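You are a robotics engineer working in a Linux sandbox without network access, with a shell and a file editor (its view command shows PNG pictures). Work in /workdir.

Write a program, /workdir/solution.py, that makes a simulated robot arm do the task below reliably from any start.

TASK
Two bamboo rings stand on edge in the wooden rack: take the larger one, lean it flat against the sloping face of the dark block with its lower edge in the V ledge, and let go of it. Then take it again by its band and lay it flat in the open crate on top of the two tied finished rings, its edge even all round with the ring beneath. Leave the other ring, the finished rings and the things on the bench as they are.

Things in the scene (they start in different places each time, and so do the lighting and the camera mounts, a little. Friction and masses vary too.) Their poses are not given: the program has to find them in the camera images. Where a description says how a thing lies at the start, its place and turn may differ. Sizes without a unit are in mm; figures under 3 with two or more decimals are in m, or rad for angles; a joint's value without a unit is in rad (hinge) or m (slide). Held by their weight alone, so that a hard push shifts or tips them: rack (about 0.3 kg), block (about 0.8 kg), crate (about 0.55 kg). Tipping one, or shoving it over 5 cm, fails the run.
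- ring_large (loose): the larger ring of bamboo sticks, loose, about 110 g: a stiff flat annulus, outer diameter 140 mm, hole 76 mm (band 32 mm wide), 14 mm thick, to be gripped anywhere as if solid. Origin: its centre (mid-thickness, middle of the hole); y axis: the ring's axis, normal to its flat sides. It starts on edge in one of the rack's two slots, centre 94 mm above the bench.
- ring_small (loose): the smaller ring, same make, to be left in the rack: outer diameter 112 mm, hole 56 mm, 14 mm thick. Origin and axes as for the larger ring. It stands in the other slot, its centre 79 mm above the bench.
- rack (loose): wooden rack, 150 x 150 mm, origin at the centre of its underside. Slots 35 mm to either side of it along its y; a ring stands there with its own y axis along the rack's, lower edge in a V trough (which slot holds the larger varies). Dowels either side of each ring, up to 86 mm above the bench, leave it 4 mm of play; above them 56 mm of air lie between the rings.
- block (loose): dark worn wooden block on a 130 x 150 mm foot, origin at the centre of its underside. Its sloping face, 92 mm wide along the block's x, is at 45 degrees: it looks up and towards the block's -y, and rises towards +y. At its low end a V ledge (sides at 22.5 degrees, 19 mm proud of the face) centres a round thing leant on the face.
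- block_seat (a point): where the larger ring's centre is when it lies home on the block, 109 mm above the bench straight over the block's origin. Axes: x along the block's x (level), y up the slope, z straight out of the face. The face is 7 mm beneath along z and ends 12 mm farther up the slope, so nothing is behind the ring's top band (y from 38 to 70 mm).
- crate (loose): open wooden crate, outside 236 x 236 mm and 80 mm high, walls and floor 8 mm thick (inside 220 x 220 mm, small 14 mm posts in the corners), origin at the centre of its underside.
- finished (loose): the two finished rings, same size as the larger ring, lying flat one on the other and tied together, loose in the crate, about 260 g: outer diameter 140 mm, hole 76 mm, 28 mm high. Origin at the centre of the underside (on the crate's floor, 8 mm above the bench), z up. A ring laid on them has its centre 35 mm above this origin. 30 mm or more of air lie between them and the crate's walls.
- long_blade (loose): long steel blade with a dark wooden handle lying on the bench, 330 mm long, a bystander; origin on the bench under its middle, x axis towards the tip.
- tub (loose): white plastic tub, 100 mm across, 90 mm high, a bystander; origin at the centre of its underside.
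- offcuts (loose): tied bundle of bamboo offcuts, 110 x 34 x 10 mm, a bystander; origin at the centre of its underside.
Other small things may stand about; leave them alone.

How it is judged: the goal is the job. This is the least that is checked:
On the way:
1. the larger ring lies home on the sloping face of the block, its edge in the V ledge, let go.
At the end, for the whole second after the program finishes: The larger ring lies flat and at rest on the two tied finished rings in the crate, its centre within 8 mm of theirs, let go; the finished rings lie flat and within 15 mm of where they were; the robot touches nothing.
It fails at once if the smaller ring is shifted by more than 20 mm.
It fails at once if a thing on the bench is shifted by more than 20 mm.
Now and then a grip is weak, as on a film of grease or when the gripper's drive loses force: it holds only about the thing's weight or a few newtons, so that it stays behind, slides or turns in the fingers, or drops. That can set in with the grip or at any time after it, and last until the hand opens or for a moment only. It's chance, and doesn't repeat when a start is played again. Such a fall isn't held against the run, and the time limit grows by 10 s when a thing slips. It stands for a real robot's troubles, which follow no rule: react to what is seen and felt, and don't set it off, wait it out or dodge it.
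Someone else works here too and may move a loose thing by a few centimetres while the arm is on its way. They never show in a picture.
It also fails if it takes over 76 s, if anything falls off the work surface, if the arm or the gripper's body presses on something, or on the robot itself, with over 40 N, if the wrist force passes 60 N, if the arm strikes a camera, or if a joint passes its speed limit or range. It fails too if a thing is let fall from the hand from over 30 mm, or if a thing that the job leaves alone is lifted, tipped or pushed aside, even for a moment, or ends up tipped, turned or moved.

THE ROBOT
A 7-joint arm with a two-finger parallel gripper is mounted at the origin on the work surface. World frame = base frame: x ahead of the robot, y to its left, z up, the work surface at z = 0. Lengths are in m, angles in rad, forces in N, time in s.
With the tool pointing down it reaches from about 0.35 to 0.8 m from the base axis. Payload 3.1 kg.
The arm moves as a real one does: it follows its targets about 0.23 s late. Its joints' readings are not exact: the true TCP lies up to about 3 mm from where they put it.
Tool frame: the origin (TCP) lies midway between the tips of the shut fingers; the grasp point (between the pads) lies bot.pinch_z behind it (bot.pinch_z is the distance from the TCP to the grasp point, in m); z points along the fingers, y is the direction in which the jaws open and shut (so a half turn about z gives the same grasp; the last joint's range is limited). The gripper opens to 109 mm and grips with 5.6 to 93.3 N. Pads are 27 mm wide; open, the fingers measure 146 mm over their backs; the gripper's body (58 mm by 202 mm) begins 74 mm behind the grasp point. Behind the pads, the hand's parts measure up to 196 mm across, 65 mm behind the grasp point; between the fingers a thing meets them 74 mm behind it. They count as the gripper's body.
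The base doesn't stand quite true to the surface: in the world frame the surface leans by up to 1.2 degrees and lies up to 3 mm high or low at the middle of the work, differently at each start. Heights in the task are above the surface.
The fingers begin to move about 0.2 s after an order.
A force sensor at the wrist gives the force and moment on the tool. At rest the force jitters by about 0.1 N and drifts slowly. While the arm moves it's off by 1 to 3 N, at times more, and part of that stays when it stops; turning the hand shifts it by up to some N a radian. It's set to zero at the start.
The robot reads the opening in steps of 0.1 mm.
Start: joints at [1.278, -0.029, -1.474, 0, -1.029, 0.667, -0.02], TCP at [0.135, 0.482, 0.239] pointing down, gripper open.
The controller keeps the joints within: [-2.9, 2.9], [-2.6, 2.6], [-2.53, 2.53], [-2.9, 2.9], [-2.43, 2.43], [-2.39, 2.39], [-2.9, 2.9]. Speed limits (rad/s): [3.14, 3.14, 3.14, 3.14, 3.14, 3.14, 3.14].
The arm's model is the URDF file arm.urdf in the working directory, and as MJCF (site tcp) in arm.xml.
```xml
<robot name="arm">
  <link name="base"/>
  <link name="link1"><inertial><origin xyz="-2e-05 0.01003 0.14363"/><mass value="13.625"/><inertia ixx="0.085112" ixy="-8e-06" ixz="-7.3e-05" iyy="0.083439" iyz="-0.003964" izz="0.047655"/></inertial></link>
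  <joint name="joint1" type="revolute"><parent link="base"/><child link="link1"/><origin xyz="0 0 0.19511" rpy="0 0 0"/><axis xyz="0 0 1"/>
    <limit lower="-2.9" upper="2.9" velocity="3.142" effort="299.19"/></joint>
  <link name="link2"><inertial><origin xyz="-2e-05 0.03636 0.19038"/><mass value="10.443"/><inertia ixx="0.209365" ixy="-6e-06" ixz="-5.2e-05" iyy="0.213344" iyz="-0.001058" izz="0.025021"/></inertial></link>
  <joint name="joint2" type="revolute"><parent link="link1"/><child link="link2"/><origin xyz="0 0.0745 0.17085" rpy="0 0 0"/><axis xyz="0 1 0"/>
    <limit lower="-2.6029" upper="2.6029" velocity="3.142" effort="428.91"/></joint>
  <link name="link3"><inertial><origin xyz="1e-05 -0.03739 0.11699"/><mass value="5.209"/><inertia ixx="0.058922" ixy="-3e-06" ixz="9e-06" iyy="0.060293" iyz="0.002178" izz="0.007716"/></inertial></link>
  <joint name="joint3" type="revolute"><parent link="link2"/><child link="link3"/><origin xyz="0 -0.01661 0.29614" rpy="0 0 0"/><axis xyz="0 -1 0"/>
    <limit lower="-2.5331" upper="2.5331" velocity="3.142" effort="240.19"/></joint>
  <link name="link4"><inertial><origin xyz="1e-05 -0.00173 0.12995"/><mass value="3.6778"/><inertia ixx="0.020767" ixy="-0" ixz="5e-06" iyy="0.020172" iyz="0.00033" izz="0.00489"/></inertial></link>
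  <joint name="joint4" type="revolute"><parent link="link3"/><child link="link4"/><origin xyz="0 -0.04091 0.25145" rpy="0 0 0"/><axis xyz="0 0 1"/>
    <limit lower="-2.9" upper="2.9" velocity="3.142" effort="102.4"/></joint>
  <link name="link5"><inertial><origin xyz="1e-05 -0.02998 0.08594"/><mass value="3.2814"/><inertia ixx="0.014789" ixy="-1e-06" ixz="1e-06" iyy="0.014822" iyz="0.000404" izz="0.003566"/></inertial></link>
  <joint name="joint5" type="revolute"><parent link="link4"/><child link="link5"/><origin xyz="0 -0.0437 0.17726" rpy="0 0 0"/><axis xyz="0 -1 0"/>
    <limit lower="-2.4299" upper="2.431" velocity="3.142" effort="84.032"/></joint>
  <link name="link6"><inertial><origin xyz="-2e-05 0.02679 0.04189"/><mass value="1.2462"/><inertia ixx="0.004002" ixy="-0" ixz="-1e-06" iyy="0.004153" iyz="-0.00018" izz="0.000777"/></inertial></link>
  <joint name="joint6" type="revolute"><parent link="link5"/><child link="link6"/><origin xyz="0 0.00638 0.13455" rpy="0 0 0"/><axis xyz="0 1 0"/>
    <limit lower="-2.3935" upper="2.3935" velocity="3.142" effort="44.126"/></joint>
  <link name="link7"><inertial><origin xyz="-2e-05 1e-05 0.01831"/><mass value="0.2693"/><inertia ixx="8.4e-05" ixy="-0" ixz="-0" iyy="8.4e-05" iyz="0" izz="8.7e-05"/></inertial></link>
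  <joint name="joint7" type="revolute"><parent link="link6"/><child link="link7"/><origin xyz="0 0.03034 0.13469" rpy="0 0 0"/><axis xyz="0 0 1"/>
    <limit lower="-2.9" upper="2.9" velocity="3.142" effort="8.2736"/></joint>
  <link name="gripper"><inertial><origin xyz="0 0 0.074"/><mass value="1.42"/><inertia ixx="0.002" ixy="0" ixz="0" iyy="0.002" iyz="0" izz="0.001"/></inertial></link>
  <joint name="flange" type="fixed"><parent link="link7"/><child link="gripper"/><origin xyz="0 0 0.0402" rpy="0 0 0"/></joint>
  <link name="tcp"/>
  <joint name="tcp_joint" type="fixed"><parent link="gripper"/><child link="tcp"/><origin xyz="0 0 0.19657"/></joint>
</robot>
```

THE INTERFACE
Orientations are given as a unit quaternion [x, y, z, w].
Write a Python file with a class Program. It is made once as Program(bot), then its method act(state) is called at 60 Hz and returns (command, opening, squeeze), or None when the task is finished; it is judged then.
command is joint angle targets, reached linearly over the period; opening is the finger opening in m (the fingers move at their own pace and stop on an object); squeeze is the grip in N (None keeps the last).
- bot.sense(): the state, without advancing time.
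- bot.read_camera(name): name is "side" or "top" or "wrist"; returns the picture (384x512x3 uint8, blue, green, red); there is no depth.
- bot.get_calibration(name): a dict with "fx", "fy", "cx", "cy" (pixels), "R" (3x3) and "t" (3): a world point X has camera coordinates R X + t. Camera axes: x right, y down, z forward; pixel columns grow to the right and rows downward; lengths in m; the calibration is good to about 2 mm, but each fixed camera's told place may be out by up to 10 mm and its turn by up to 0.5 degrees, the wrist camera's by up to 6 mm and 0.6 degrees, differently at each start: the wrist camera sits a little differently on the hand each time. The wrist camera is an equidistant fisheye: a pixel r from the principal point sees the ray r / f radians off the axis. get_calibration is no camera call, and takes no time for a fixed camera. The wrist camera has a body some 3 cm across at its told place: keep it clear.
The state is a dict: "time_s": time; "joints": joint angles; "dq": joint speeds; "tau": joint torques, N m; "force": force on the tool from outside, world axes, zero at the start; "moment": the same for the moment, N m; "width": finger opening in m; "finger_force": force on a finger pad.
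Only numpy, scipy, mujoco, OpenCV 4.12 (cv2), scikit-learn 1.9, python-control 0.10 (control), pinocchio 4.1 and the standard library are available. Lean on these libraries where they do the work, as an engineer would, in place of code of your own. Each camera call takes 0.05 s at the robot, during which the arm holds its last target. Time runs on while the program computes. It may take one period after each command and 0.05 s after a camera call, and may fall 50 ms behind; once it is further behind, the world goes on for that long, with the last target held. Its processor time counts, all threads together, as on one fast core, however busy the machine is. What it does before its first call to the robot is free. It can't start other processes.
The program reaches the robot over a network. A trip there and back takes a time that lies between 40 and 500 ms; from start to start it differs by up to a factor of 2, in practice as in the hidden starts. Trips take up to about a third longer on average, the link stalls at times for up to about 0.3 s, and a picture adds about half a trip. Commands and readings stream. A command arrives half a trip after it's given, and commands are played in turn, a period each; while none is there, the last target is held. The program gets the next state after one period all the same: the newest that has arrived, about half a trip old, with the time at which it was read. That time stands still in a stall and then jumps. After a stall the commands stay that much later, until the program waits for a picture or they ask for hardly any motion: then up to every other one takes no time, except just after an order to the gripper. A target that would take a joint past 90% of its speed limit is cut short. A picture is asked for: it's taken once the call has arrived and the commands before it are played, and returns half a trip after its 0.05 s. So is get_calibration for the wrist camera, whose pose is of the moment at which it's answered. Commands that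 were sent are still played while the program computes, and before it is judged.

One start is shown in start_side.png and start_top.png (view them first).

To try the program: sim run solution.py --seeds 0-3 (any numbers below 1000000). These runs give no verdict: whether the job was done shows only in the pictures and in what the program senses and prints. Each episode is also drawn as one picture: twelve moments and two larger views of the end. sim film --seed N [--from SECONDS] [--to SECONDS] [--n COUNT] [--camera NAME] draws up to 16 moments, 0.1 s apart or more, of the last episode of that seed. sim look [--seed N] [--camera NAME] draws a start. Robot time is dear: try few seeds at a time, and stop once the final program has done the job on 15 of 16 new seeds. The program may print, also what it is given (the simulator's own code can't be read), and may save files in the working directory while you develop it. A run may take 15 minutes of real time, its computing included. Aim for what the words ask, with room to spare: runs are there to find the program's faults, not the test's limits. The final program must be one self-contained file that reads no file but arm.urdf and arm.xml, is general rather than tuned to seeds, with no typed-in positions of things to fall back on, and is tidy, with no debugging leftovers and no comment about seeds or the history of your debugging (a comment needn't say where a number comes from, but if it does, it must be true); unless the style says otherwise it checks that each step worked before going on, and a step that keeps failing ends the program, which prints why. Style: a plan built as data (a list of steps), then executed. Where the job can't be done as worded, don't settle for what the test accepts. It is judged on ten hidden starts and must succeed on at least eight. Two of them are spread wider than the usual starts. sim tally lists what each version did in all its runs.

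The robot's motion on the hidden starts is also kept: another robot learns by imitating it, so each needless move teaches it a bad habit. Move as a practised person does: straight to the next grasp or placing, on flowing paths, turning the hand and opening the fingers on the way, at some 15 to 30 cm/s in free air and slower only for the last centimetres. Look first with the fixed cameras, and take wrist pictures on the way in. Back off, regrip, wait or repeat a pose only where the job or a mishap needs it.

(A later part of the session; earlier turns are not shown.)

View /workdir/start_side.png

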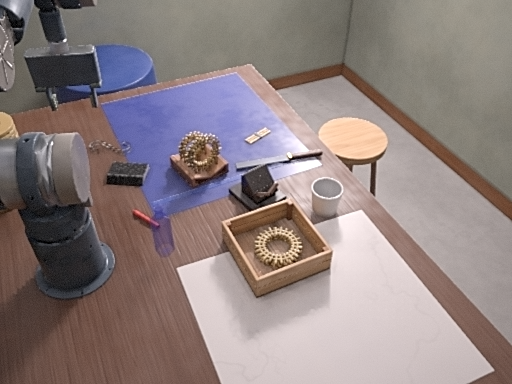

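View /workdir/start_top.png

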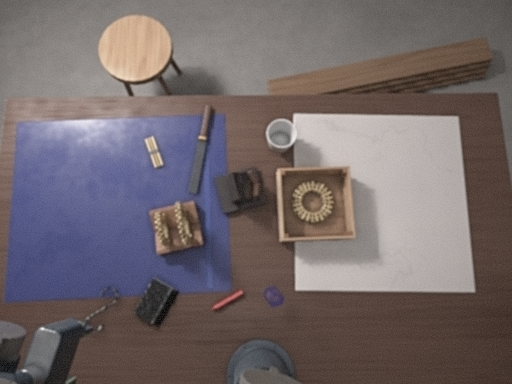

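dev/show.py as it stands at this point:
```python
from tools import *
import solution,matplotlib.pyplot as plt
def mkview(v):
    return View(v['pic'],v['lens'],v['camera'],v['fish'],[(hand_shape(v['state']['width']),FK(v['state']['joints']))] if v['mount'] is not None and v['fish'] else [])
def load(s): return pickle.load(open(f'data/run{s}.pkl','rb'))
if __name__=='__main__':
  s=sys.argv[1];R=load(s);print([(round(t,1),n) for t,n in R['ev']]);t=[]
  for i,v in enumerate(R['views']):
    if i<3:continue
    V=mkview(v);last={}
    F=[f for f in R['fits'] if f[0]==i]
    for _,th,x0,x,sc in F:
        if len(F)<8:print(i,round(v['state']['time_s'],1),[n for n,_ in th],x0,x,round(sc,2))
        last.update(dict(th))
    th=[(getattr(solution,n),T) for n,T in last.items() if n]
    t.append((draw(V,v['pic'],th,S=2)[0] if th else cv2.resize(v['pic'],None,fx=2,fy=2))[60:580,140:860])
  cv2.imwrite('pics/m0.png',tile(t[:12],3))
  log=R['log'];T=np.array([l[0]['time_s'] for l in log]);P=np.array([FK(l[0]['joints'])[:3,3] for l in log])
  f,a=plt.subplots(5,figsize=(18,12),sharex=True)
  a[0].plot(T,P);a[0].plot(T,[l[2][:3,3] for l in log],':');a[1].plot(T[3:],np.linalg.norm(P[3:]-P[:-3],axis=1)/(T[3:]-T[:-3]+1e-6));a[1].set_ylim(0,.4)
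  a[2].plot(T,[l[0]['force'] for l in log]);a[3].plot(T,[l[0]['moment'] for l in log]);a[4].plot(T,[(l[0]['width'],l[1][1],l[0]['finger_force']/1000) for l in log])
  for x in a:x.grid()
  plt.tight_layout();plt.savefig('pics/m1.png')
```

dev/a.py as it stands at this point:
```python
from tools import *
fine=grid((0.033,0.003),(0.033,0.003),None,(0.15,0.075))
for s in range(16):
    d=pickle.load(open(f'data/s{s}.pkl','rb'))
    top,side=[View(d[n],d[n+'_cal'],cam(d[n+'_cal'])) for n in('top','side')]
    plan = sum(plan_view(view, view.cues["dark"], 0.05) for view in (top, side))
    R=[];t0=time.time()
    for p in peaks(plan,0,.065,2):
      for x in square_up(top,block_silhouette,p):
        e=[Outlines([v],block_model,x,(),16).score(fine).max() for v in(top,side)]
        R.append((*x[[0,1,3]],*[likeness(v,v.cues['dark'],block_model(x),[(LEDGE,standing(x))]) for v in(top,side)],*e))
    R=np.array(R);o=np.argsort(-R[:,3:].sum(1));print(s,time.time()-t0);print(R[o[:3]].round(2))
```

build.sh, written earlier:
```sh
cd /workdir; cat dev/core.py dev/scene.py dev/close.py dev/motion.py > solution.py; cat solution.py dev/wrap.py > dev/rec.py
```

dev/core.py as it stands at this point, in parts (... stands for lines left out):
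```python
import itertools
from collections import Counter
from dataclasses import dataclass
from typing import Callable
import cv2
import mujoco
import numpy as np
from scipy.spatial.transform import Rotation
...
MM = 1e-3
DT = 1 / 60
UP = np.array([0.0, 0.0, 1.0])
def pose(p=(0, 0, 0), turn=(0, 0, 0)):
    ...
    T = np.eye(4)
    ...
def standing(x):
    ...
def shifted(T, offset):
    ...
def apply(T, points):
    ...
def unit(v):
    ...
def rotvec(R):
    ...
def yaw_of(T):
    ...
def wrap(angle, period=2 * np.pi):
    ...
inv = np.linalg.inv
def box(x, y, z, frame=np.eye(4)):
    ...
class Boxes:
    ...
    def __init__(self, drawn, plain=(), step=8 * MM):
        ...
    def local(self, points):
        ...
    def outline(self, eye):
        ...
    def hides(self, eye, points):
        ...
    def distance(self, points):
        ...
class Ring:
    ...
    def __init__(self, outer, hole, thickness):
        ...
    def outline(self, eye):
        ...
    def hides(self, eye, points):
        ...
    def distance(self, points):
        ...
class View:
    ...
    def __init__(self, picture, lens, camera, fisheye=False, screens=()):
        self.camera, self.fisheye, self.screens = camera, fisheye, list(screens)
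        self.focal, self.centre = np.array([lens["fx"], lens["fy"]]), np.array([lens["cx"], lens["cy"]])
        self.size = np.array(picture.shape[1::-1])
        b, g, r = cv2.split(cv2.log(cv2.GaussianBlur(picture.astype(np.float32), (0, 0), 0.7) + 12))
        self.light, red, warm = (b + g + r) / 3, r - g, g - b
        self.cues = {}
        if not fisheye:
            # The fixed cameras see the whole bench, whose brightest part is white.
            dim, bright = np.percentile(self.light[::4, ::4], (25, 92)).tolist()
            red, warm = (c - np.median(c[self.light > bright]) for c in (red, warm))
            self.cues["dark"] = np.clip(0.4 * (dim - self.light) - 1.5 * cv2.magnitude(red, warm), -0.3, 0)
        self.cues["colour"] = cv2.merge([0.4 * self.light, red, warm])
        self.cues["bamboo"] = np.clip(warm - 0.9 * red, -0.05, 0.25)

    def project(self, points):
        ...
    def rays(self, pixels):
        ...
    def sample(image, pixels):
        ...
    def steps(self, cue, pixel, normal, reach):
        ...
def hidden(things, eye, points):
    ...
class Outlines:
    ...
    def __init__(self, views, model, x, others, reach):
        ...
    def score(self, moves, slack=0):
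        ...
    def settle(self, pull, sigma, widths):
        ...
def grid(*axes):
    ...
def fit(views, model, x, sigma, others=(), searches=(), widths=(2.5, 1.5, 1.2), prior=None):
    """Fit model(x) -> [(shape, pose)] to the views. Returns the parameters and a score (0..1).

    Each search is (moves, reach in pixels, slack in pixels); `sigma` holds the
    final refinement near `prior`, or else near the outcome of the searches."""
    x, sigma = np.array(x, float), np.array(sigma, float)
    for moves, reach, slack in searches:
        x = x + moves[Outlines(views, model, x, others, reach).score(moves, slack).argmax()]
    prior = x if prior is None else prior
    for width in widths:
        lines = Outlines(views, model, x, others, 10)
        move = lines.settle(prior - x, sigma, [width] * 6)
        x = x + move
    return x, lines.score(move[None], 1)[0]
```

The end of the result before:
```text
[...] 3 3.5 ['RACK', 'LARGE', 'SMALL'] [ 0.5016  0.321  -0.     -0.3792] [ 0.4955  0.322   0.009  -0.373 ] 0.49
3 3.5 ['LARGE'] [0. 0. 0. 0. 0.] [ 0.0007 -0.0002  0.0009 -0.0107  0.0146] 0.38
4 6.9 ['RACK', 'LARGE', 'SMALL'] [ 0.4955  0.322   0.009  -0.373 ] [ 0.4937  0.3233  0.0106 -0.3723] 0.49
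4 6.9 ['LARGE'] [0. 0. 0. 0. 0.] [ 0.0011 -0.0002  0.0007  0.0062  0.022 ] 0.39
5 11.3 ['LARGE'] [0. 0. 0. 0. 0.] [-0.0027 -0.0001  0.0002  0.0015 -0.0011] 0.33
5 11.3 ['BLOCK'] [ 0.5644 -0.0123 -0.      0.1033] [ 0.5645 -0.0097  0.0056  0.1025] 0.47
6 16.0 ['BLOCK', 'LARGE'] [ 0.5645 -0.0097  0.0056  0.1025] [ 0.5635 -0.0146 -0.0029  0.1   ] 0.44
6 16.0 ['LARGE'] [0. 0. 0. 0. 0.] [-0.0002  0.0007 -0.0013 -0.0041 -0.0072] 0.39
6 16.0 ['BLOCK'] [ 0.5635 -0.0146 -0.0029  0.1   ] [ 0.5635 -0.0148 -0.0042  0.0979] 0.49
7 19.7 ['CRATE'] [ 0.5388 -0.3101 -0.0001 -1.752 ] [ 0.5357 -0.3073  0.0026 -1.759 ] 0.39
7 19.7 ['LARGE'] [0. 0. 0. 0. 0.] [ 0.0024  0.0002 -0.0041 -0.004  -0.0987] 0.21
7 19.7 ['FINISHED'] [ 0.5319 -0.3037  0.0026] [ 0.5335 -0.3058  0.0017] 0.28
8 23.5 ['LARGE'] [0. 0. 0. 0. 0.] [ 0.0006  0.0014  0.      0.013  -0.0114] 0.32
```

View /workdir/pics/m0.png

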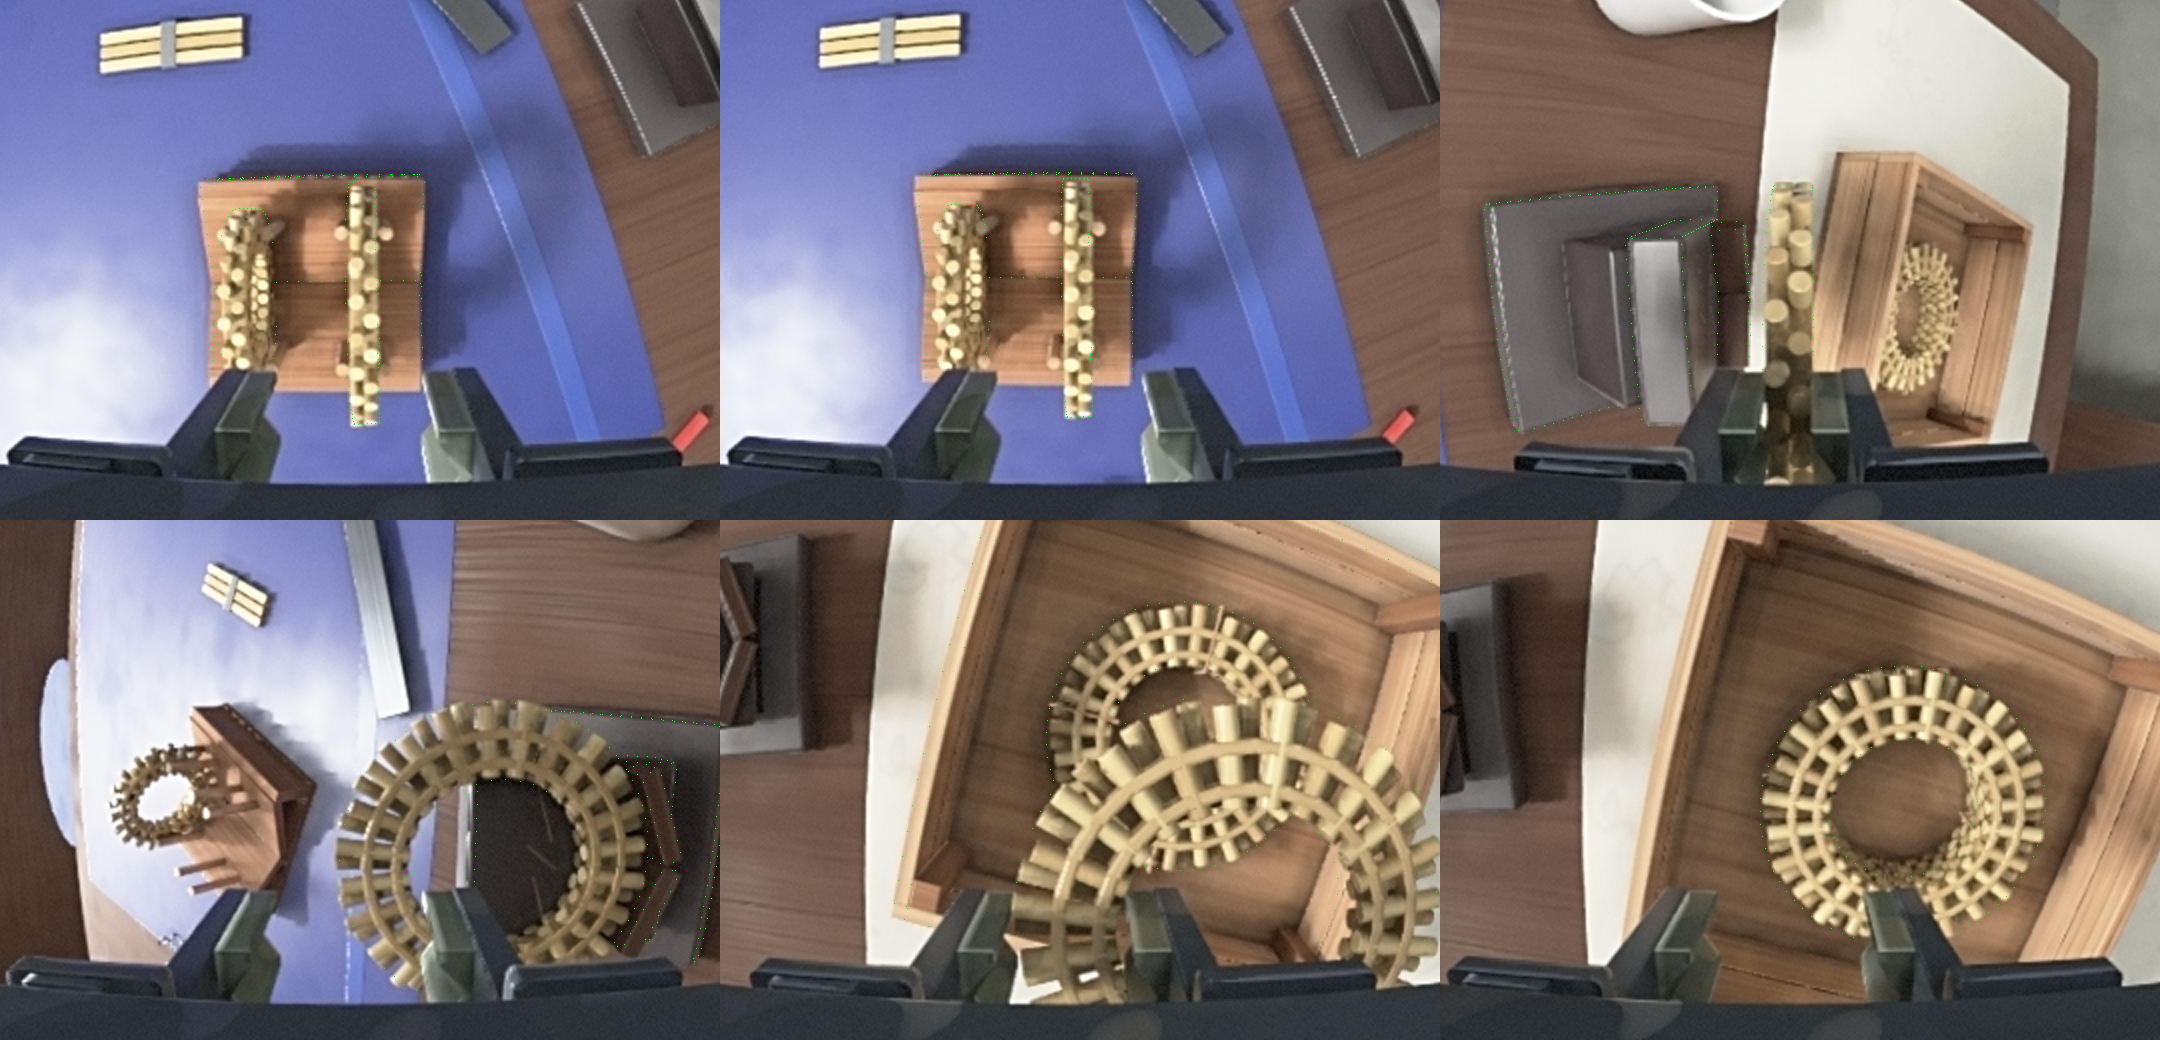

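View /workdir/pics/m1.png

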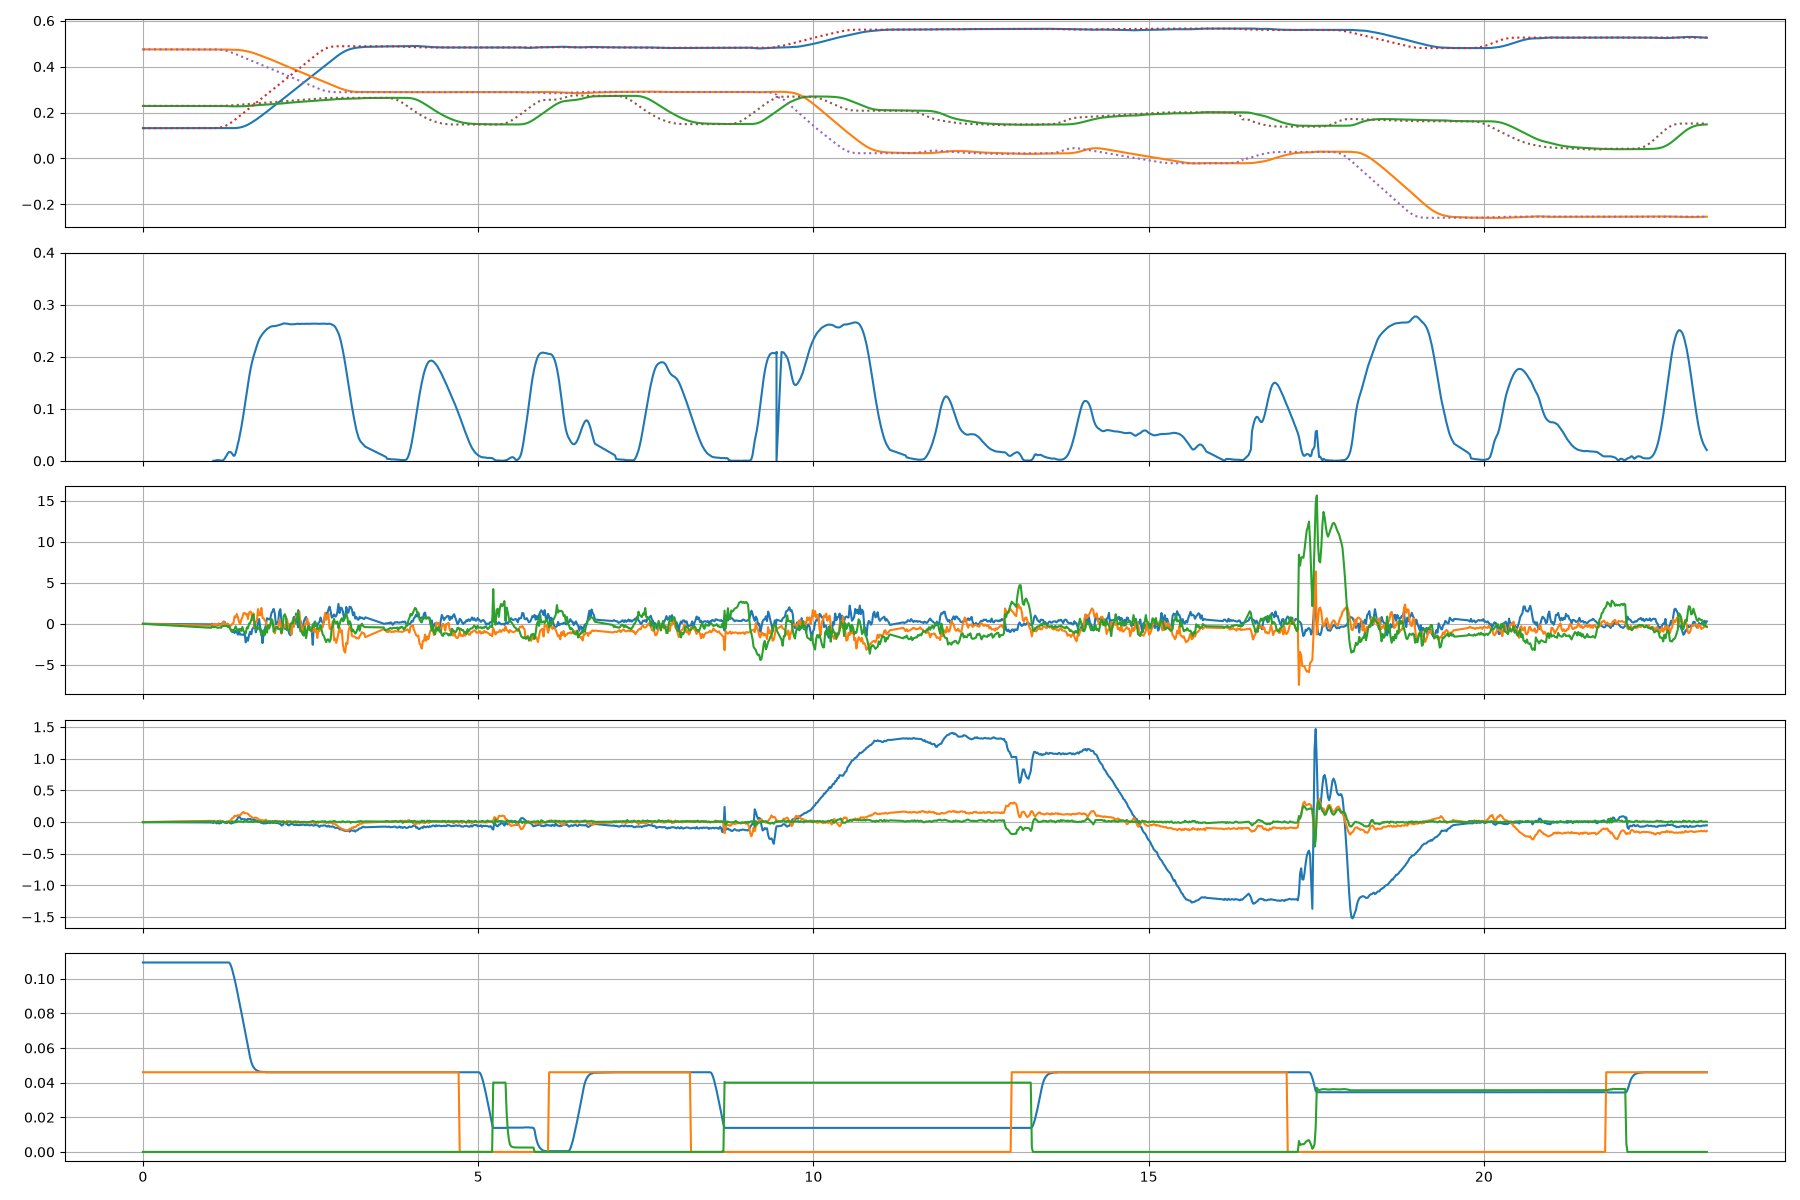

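```bash
cd /workdir; cat > dev/cal.py <<'E'
from show import *
from scipy.optimize import least_squares
log,pics=pickle.load(open('data/survey0.pkl','rb'));R=load(0);M=R['views'][3]['mount']
def V(i):
    T=FK(pics[i][1]['joints']);return View(pics[i][0],pics[i][2],T@M,True,[(hand_shape(pics[i][1]['width']),T)])
c0=np.array([.536,-.307,.003,-1.759]);f0=np.array([.5335,-.306,.003])
for i in (4,5,6,7,8,10,11):
    print(i,fit([V(i)],crate_model,c0,STANDING_SIGMA,searches=MOVED[1:]),fit([V(i)],finished_model,f0,(.01,)*3,crate_model(c0)))
Vs=[V(i) for i in (4,5,6,7,8,10,11)]
print(fit(Vs,crate_model,c0,STANDING_SIGMA),fit(Vs,finished_model,f0,(.01,)*3,crate_model(c0)))
b0=np.array([.5645,-.01,.004,.1])
for i in (1,2,4,5,6,7,8,9,10,11): print(i,fit([V(i)],block_model,b0,(.01,.01,.01,.1),searches=MOVED[1:]))
print(fit([V(i) for i in (1,2,4,5,6,7,8,9,10,11)],block_model,b0,STANDING_SIGMA))
def shape(views,ring,T,others):
    L=Outlines(views,lambda x:[(ring,shifted(T,x))],np.zeros(3),others,8);J=[]
    for v,px,n,loc in L.marks:
        rad=unit(loc*(1,1,0));out=np.hypot(*loc.T[:2])>(ring.inner+ring.outer)/2
        J.append(np.array([((v.project(apply(T,loc+1e-4*d))-px)*n).sum(1)/1e-4 for d in (rad*out[:,None],rad*~out[:,None],loc*(0,0,1)/ring.half)]).T)
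    L.jacobian=np.c_[L.jacobian,np.concatenate(J)]
    return L.settle(np.zeros(6),np.ones(6)*.01,[2.5]*5+[1.5]*20)*1e3
print('fin',shape(Vs,FINISHED,finished_model(f0)[0][1],crate_model(c0)))
E
python dev/cal.py
```

```text
4 (array([ 0.5358, -0.3065, -0.0018, -1.7571]), np.float64(0.4626027604713579)) (array([ 0.5328, -0.3039, -0.002 ]), np.float64(0.2799943714973427))
5 (array([ 0.5357, -0.3132, -0.0073, -1.7647]), np.float64(0.504269819406655)) (array([ 0.5334, -0.3026, -0.0046]), np.float64(0.27137366053648293))
6 (array([ 0.5345, -0.3006,  0.0099, -1.761 ]), np.float64(0.41689734039023335)) (array([ 0.5293, -0.3092, -0.0027]), np.float64(0.2503588503157651))
7 (array([ 0.5349, -0.3054,  0.0039, -1.7562]), np.float64(0.4613381692467899)) (array([ 0.5316, -0.3116, -0.004 ]), np.float64(0.26926733363492816))
8 (array([ 0.5348, -0.3014,  0.007 , -1.7683]), np.float64(0.39903964309820106)) (array([ 0.5294, -0.3059,  0.0019]), np.float64(0.2230253042401494))
10 (array([ 0.5361, -0.3054,  0.0026, -1.7622]), np.float64(0.378418001965169)) (array([ 0.5315, -0.3058,  0.0025]), np.float64(0.3204082338742807))
11 (array([ 0.5363, -0.3055,  0.002 , -1.7623]), np.float64(0.4036476648337132)) (array([ 0.5312, -0.3061,  0.0009]), np.float64(0.2969471492937633))
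(array([ 0.5356, -0.3056,  0.0011, -1.758 ]), np.float64(0.472617238036704)) (array([ 0.5307, -0.3068, -0.0042]), np.float64(0.2971462504142397))
1 (array([ 0.5636, -0.0128,  0.0019,  0.0979]), np.float64(0.5217632087422353))
2 (array([ 0.563 , -0.0128,  0.003 ,  0.1139]), np.float64(0.5108587465694417))
4 (array([ 0.5645, -0.0072,  0.0105,  0.1077]), np.float64(0.4604243942800863))
5 (array([ 0.5646, -0.0092,  0.0041,  0.104 ]), np.float64(0.48039749793467984))
6 (array([ 0.5642, -0.0116,  0.0102,  0.1066]), np.float64(0.47131650815742004))
7 (array([ 0.5646, -0.0121,  0.0071,  0.1044]), np.float64(0.49117315794740407))
8 (array([ 0.5639, -0.0119,  0.0067,  0.1304]), np.float64(0.40564382925629616))
9 (array([ 0.5628, -0.0124,  0.0008,  0.1147]), np.float64(0.5401229679788628))
10 (array([ 0.566 , -0.012 ,  0.0042,  0.1103]), np.float64(0.5375958702713252))
11 (array([ 0.5659, -0.0125,  0.005 ,  0.1137]), np.float64(0.5280052935759697))
(array([ 0.5646, -0.0115,  0.0029,  0.1148]), np.float64(0.4985002182903603))
fin [-0.5948  1.0557 -3.0915  0.0401 -3.9724 -3.0915]
```

```bash
cd /workdir; cat > dev/a.py <<'E'
from show import *
R=load(0);t=[]
for i,c in ((6,(300,200)),(7,(300,190)),(8,(290,170))):
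    v=R['views'][i];V=mkview(v);last={}
    for f in R['fits']:
        if f[0]==i:last.update(dict(f[1]))
    th=[(getattr(solution,n),T) for n,T in last.items() if n in('LARGE','FINISHED')]
    cue=cv2.cvtColor(((V.cues['bamboo']+.05)*850).astype(np.uint8),cv2.COLOR_GRAY2BGR)
    t+=[crop(draw(V,im,th,S=3,col=(0,0,255))[0],np.array(c),3,115) for im in (v['pic'],cue)]
cv2.imwrite('pics/m0.png',tile(t[::2]+t[1::2],3))
E
python dev/a.py
```

View /workdir/pics/m0.png

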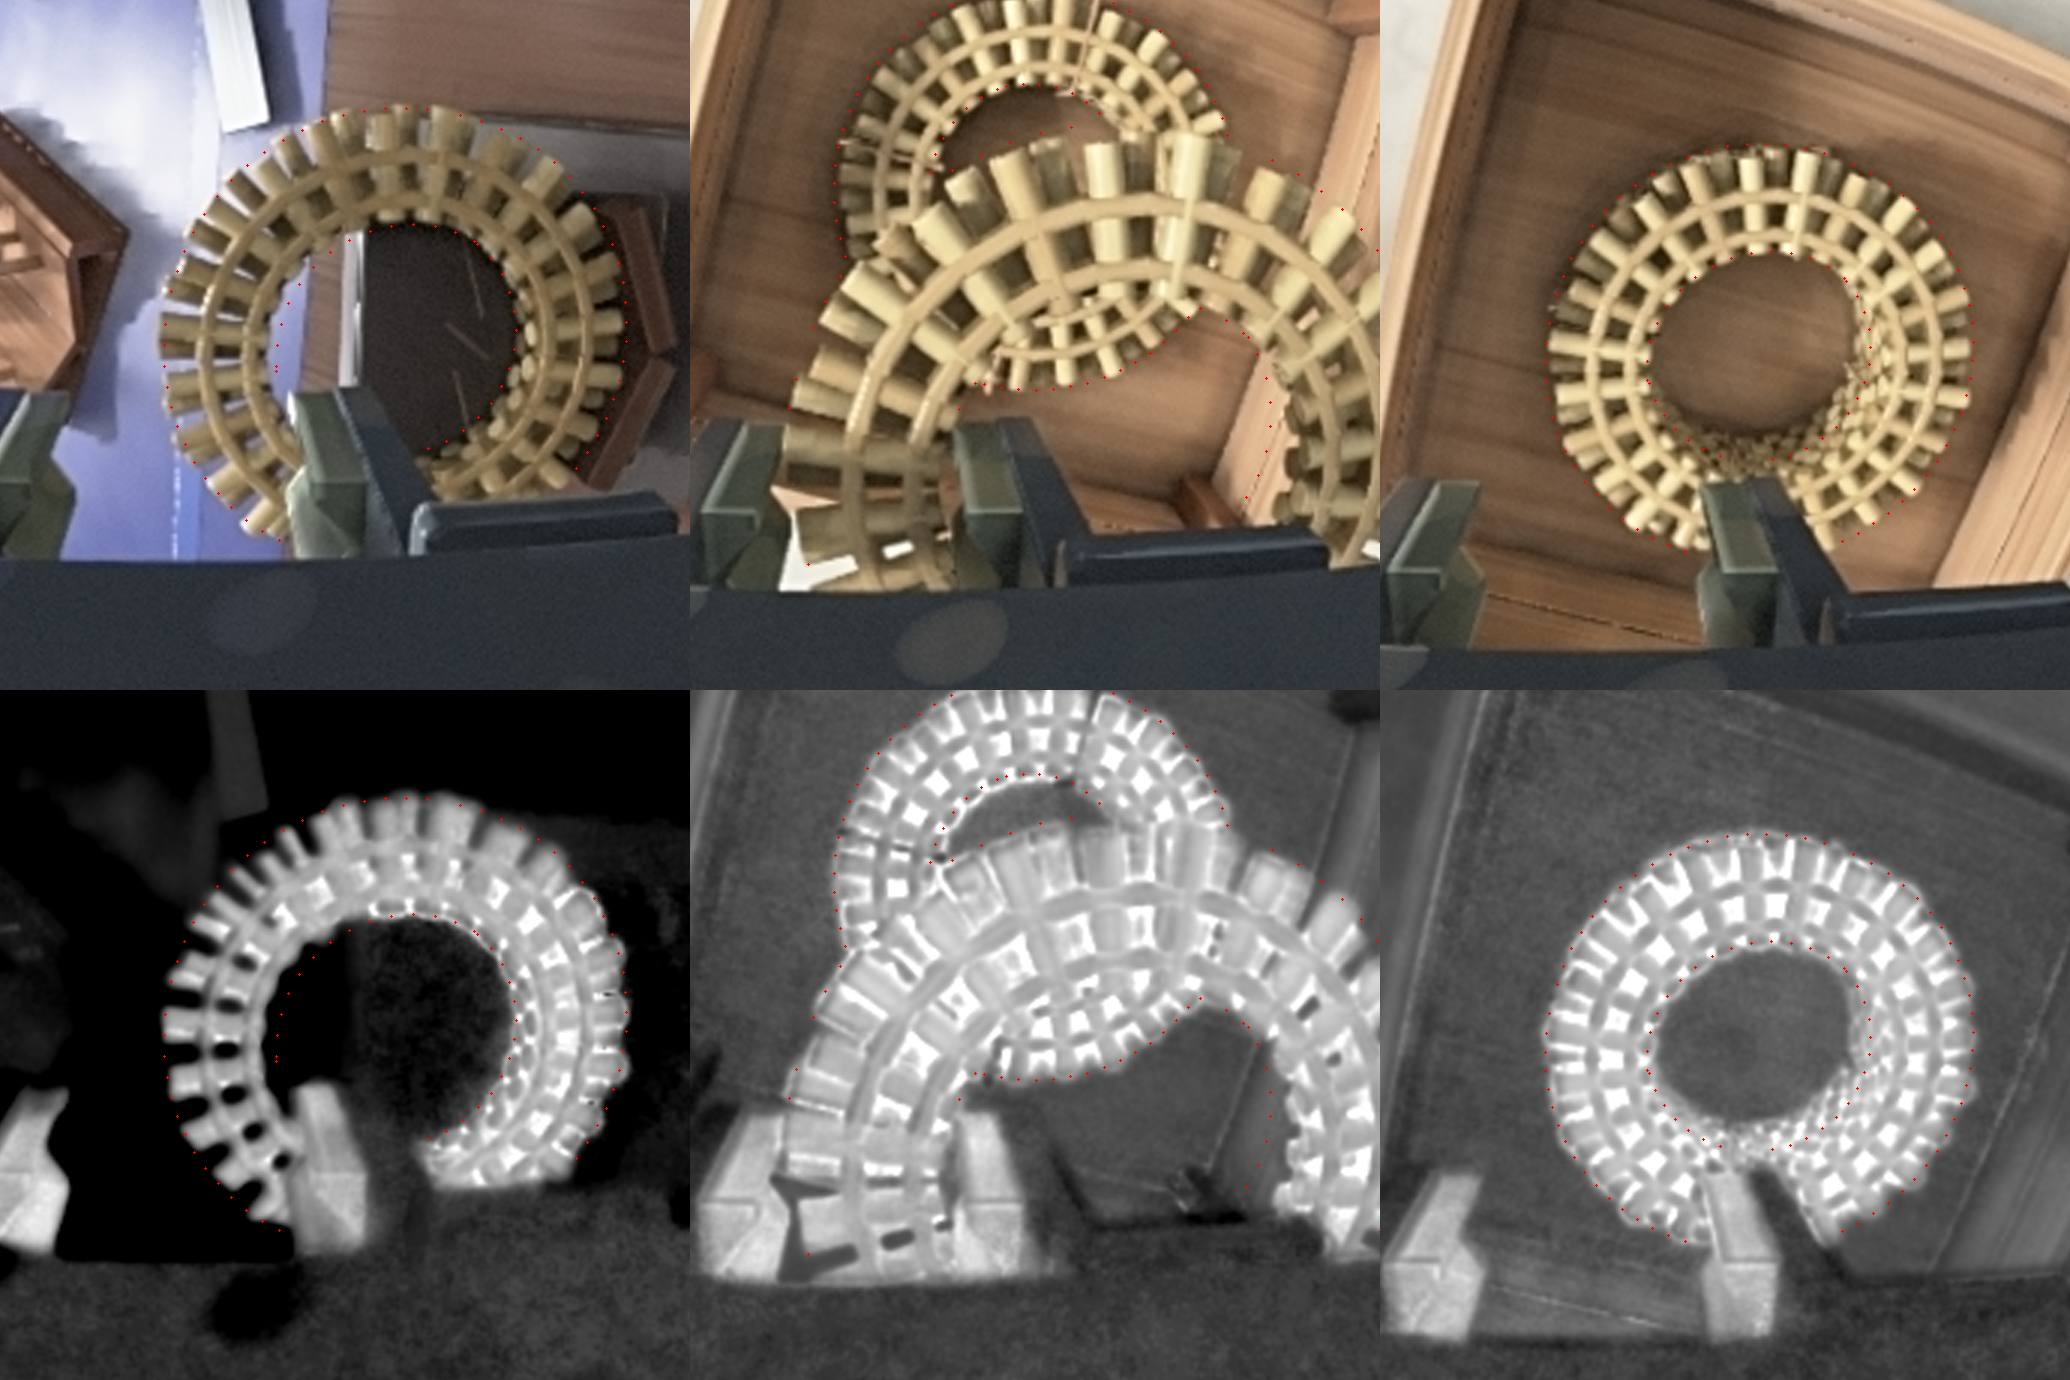

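```bash
cd /workdir; python - <<'E'
s=open('dev/core.py').read()
s=s.replace('''        self.cues["bamboo"] = np.clip(warm - 0.9 * red, -0.05, 0.25)
''','''        yellow = warm - 0.9 * red
        self.cues["bamboo"] = np.clip(yellow + np.minimum(3 * red, 0), -0.02, 0.14) if fisheye else np.clip(yellow, -0.05, 0.25)
''')
s=s.replace("[width] * 6","[width] * 12")
open('dev/core.py','w').write(s)
E
sh dev/build.sh; python dev/cal.py
cat > dev/a.py <<'E'
from show import *
R=load(0);t=[]
for i,c in ((6,(300,200)),(7,(300,190)),(8,(290,170))):
    v=R['views'][i];V=mkview(v);last={}
    for f in R['fits']:
        if f[0]==i:last.update(dict(f[1]))
    o=[(getattr(solution,n),T) for n,T in last.items() if n in('FINISHED',)]
    if i==8:o=finished_model(v['job']['finished'])
    T0=FK(v['state']['joints'])@v['held'] if i==7 else last['LARGE']
    T,s=refit_ring([V],T0,(.01,.01,.01,.1,.1),o,[(grid((.004,.001),(.004,.001),(.009,.003),(.1,.05),(.1,.05)),25,0)]);D=inv(T0)@T;print(D[:3,3],rotvec(D[:3,:3]),s)
    th=o+[(LARGE,T)]
    cue=cv2.cvtColor(((V.cues['bamboo']+.05)*1200).astype(np.uint8),cv2.COLOR_GRAY2BGR)
    t+=[crop(draw(V,im,th,S=3,col=(0,0,255))[0],np.array(c),3,115) for im in (v['pic'],cue)]
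cv2.imwrite('pics/m0.png',tile(t[::2]+t[1::2],3))
E
python dev/a.py
```

View /workdir/pics/m0.png

```text
4 (array([ 0.5358, -0.3064, -0.0018, -1.7568]), np.float64(0.46485611811805905)) (array([ 0.5319, -0.3057, -0.0013]), np.float64(0.2774558523970266))
5 (array([ 0.5358, -0.3133, -0.0073, -1.7639]), np.float64(0.5044016929080822)) (array([ 0.5329, -0.3025, -0.0031]), np.float64(0.2642528227105504))
6 (array([ 0.5344, -0.3005,  0.0099, -1.761 ]), np.float64(0.4166783821757561)) (array([ 0.5299, -0.3074,  0.0006]), np.float64(0.2373996579422141))
7 (array([ 0.5349, -0.3054,  0.0039, -1.7562]), np.float64(0.4614502252461236)) (array([ 0.5322, -0.3098, -0.0017]), np.float64(0.245229554772377))
8 (array([ 0.5348, -0.3014,  0.007 , -1.7683]), np.float64(0.399241199637098)) (array([ 0.5303, -0.3062,  0.0026]), np.float64(0.22077986054323814))
10 (array([ 0.5361, -0.3054,  0.0026, -1.7622]), np.float64(0.3782671303037674)) (array([ 0.5341, -0.3041,  0.0045]), np.float64(0.3046566886658018))
11 (array([ 0.5363, -0.3055,  0.002 , -1.7623]), np.float64(0.4037615332651783)) (array([ 0.5313, -0.3058,  0.0026]), np.float64(0.2811240220353717))
(array([ 0.5366, -0.3113, -0.0054, -1.7587]), np.float64(0.4525213552730048)) (array([ 0.5309, -0.306 , -0.0001]), np.float64(0.29668570118928717))
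1 (array([ 0.5636, -0.0129,  0.0018,  0.0979]), np.float64(0.5218375083424297))
2 (array([ 0.563 , -0.0106,  0.0049,  0.1126]), np.float64(0.512371722932743))
4 (array([ 0.5645, -0.0072,  0.0105,  0.1077]), np.float64(0.4601586932661357))
5 (array([ 0.5646, -0.009 ,  0.0043,  0.1051]), np.float64(0.4800146268380265))
6 (array([ 0.5642, -0.0116,  0.0104,  0.1064]), np.float64(0.4713658190337179))
7 (array([ 0.5646, -0.0121,  0.0071,  0.1042]), np.float64(0.49117876055178705))
8 (array([ 0.5638, -0.0119,  0.0066,  0.1306]), np.float64(0.40547574710845946))
9 (array([ 0.5628, -0.0124,  0.0008,  0.1146]), np.float64(0.5398805679149552))
10 (array([ 0.566 , -0.012 ,  0.0042,  0.1104]), np.float64(0.5377353782951831))
11 (array([ 0.5659, -0.0125,  0.005 ,  0.1138]), np.float64(0.5279808507339488))
(array([ 0.5646, -0.0116,  0.0029,  0.1148]), np.float64(0.49845327855417104))
fin [-1.1652  0.8941 -2.8023  1.1957 -3.9608 -2.8023]
[-0.0007  0.0013 -0.0047] [-0.1134 -0.002  -0.    ] 0.40616929985974964
[ 0.0023  0.0008 -0.002 ] [-0.0091 -0.1039 -0.    ] 0.187823083355195
[0.001  0.0001 0.007 ] [ 0.0837 -0.0883  0.    ] 0.32210528990801646
```

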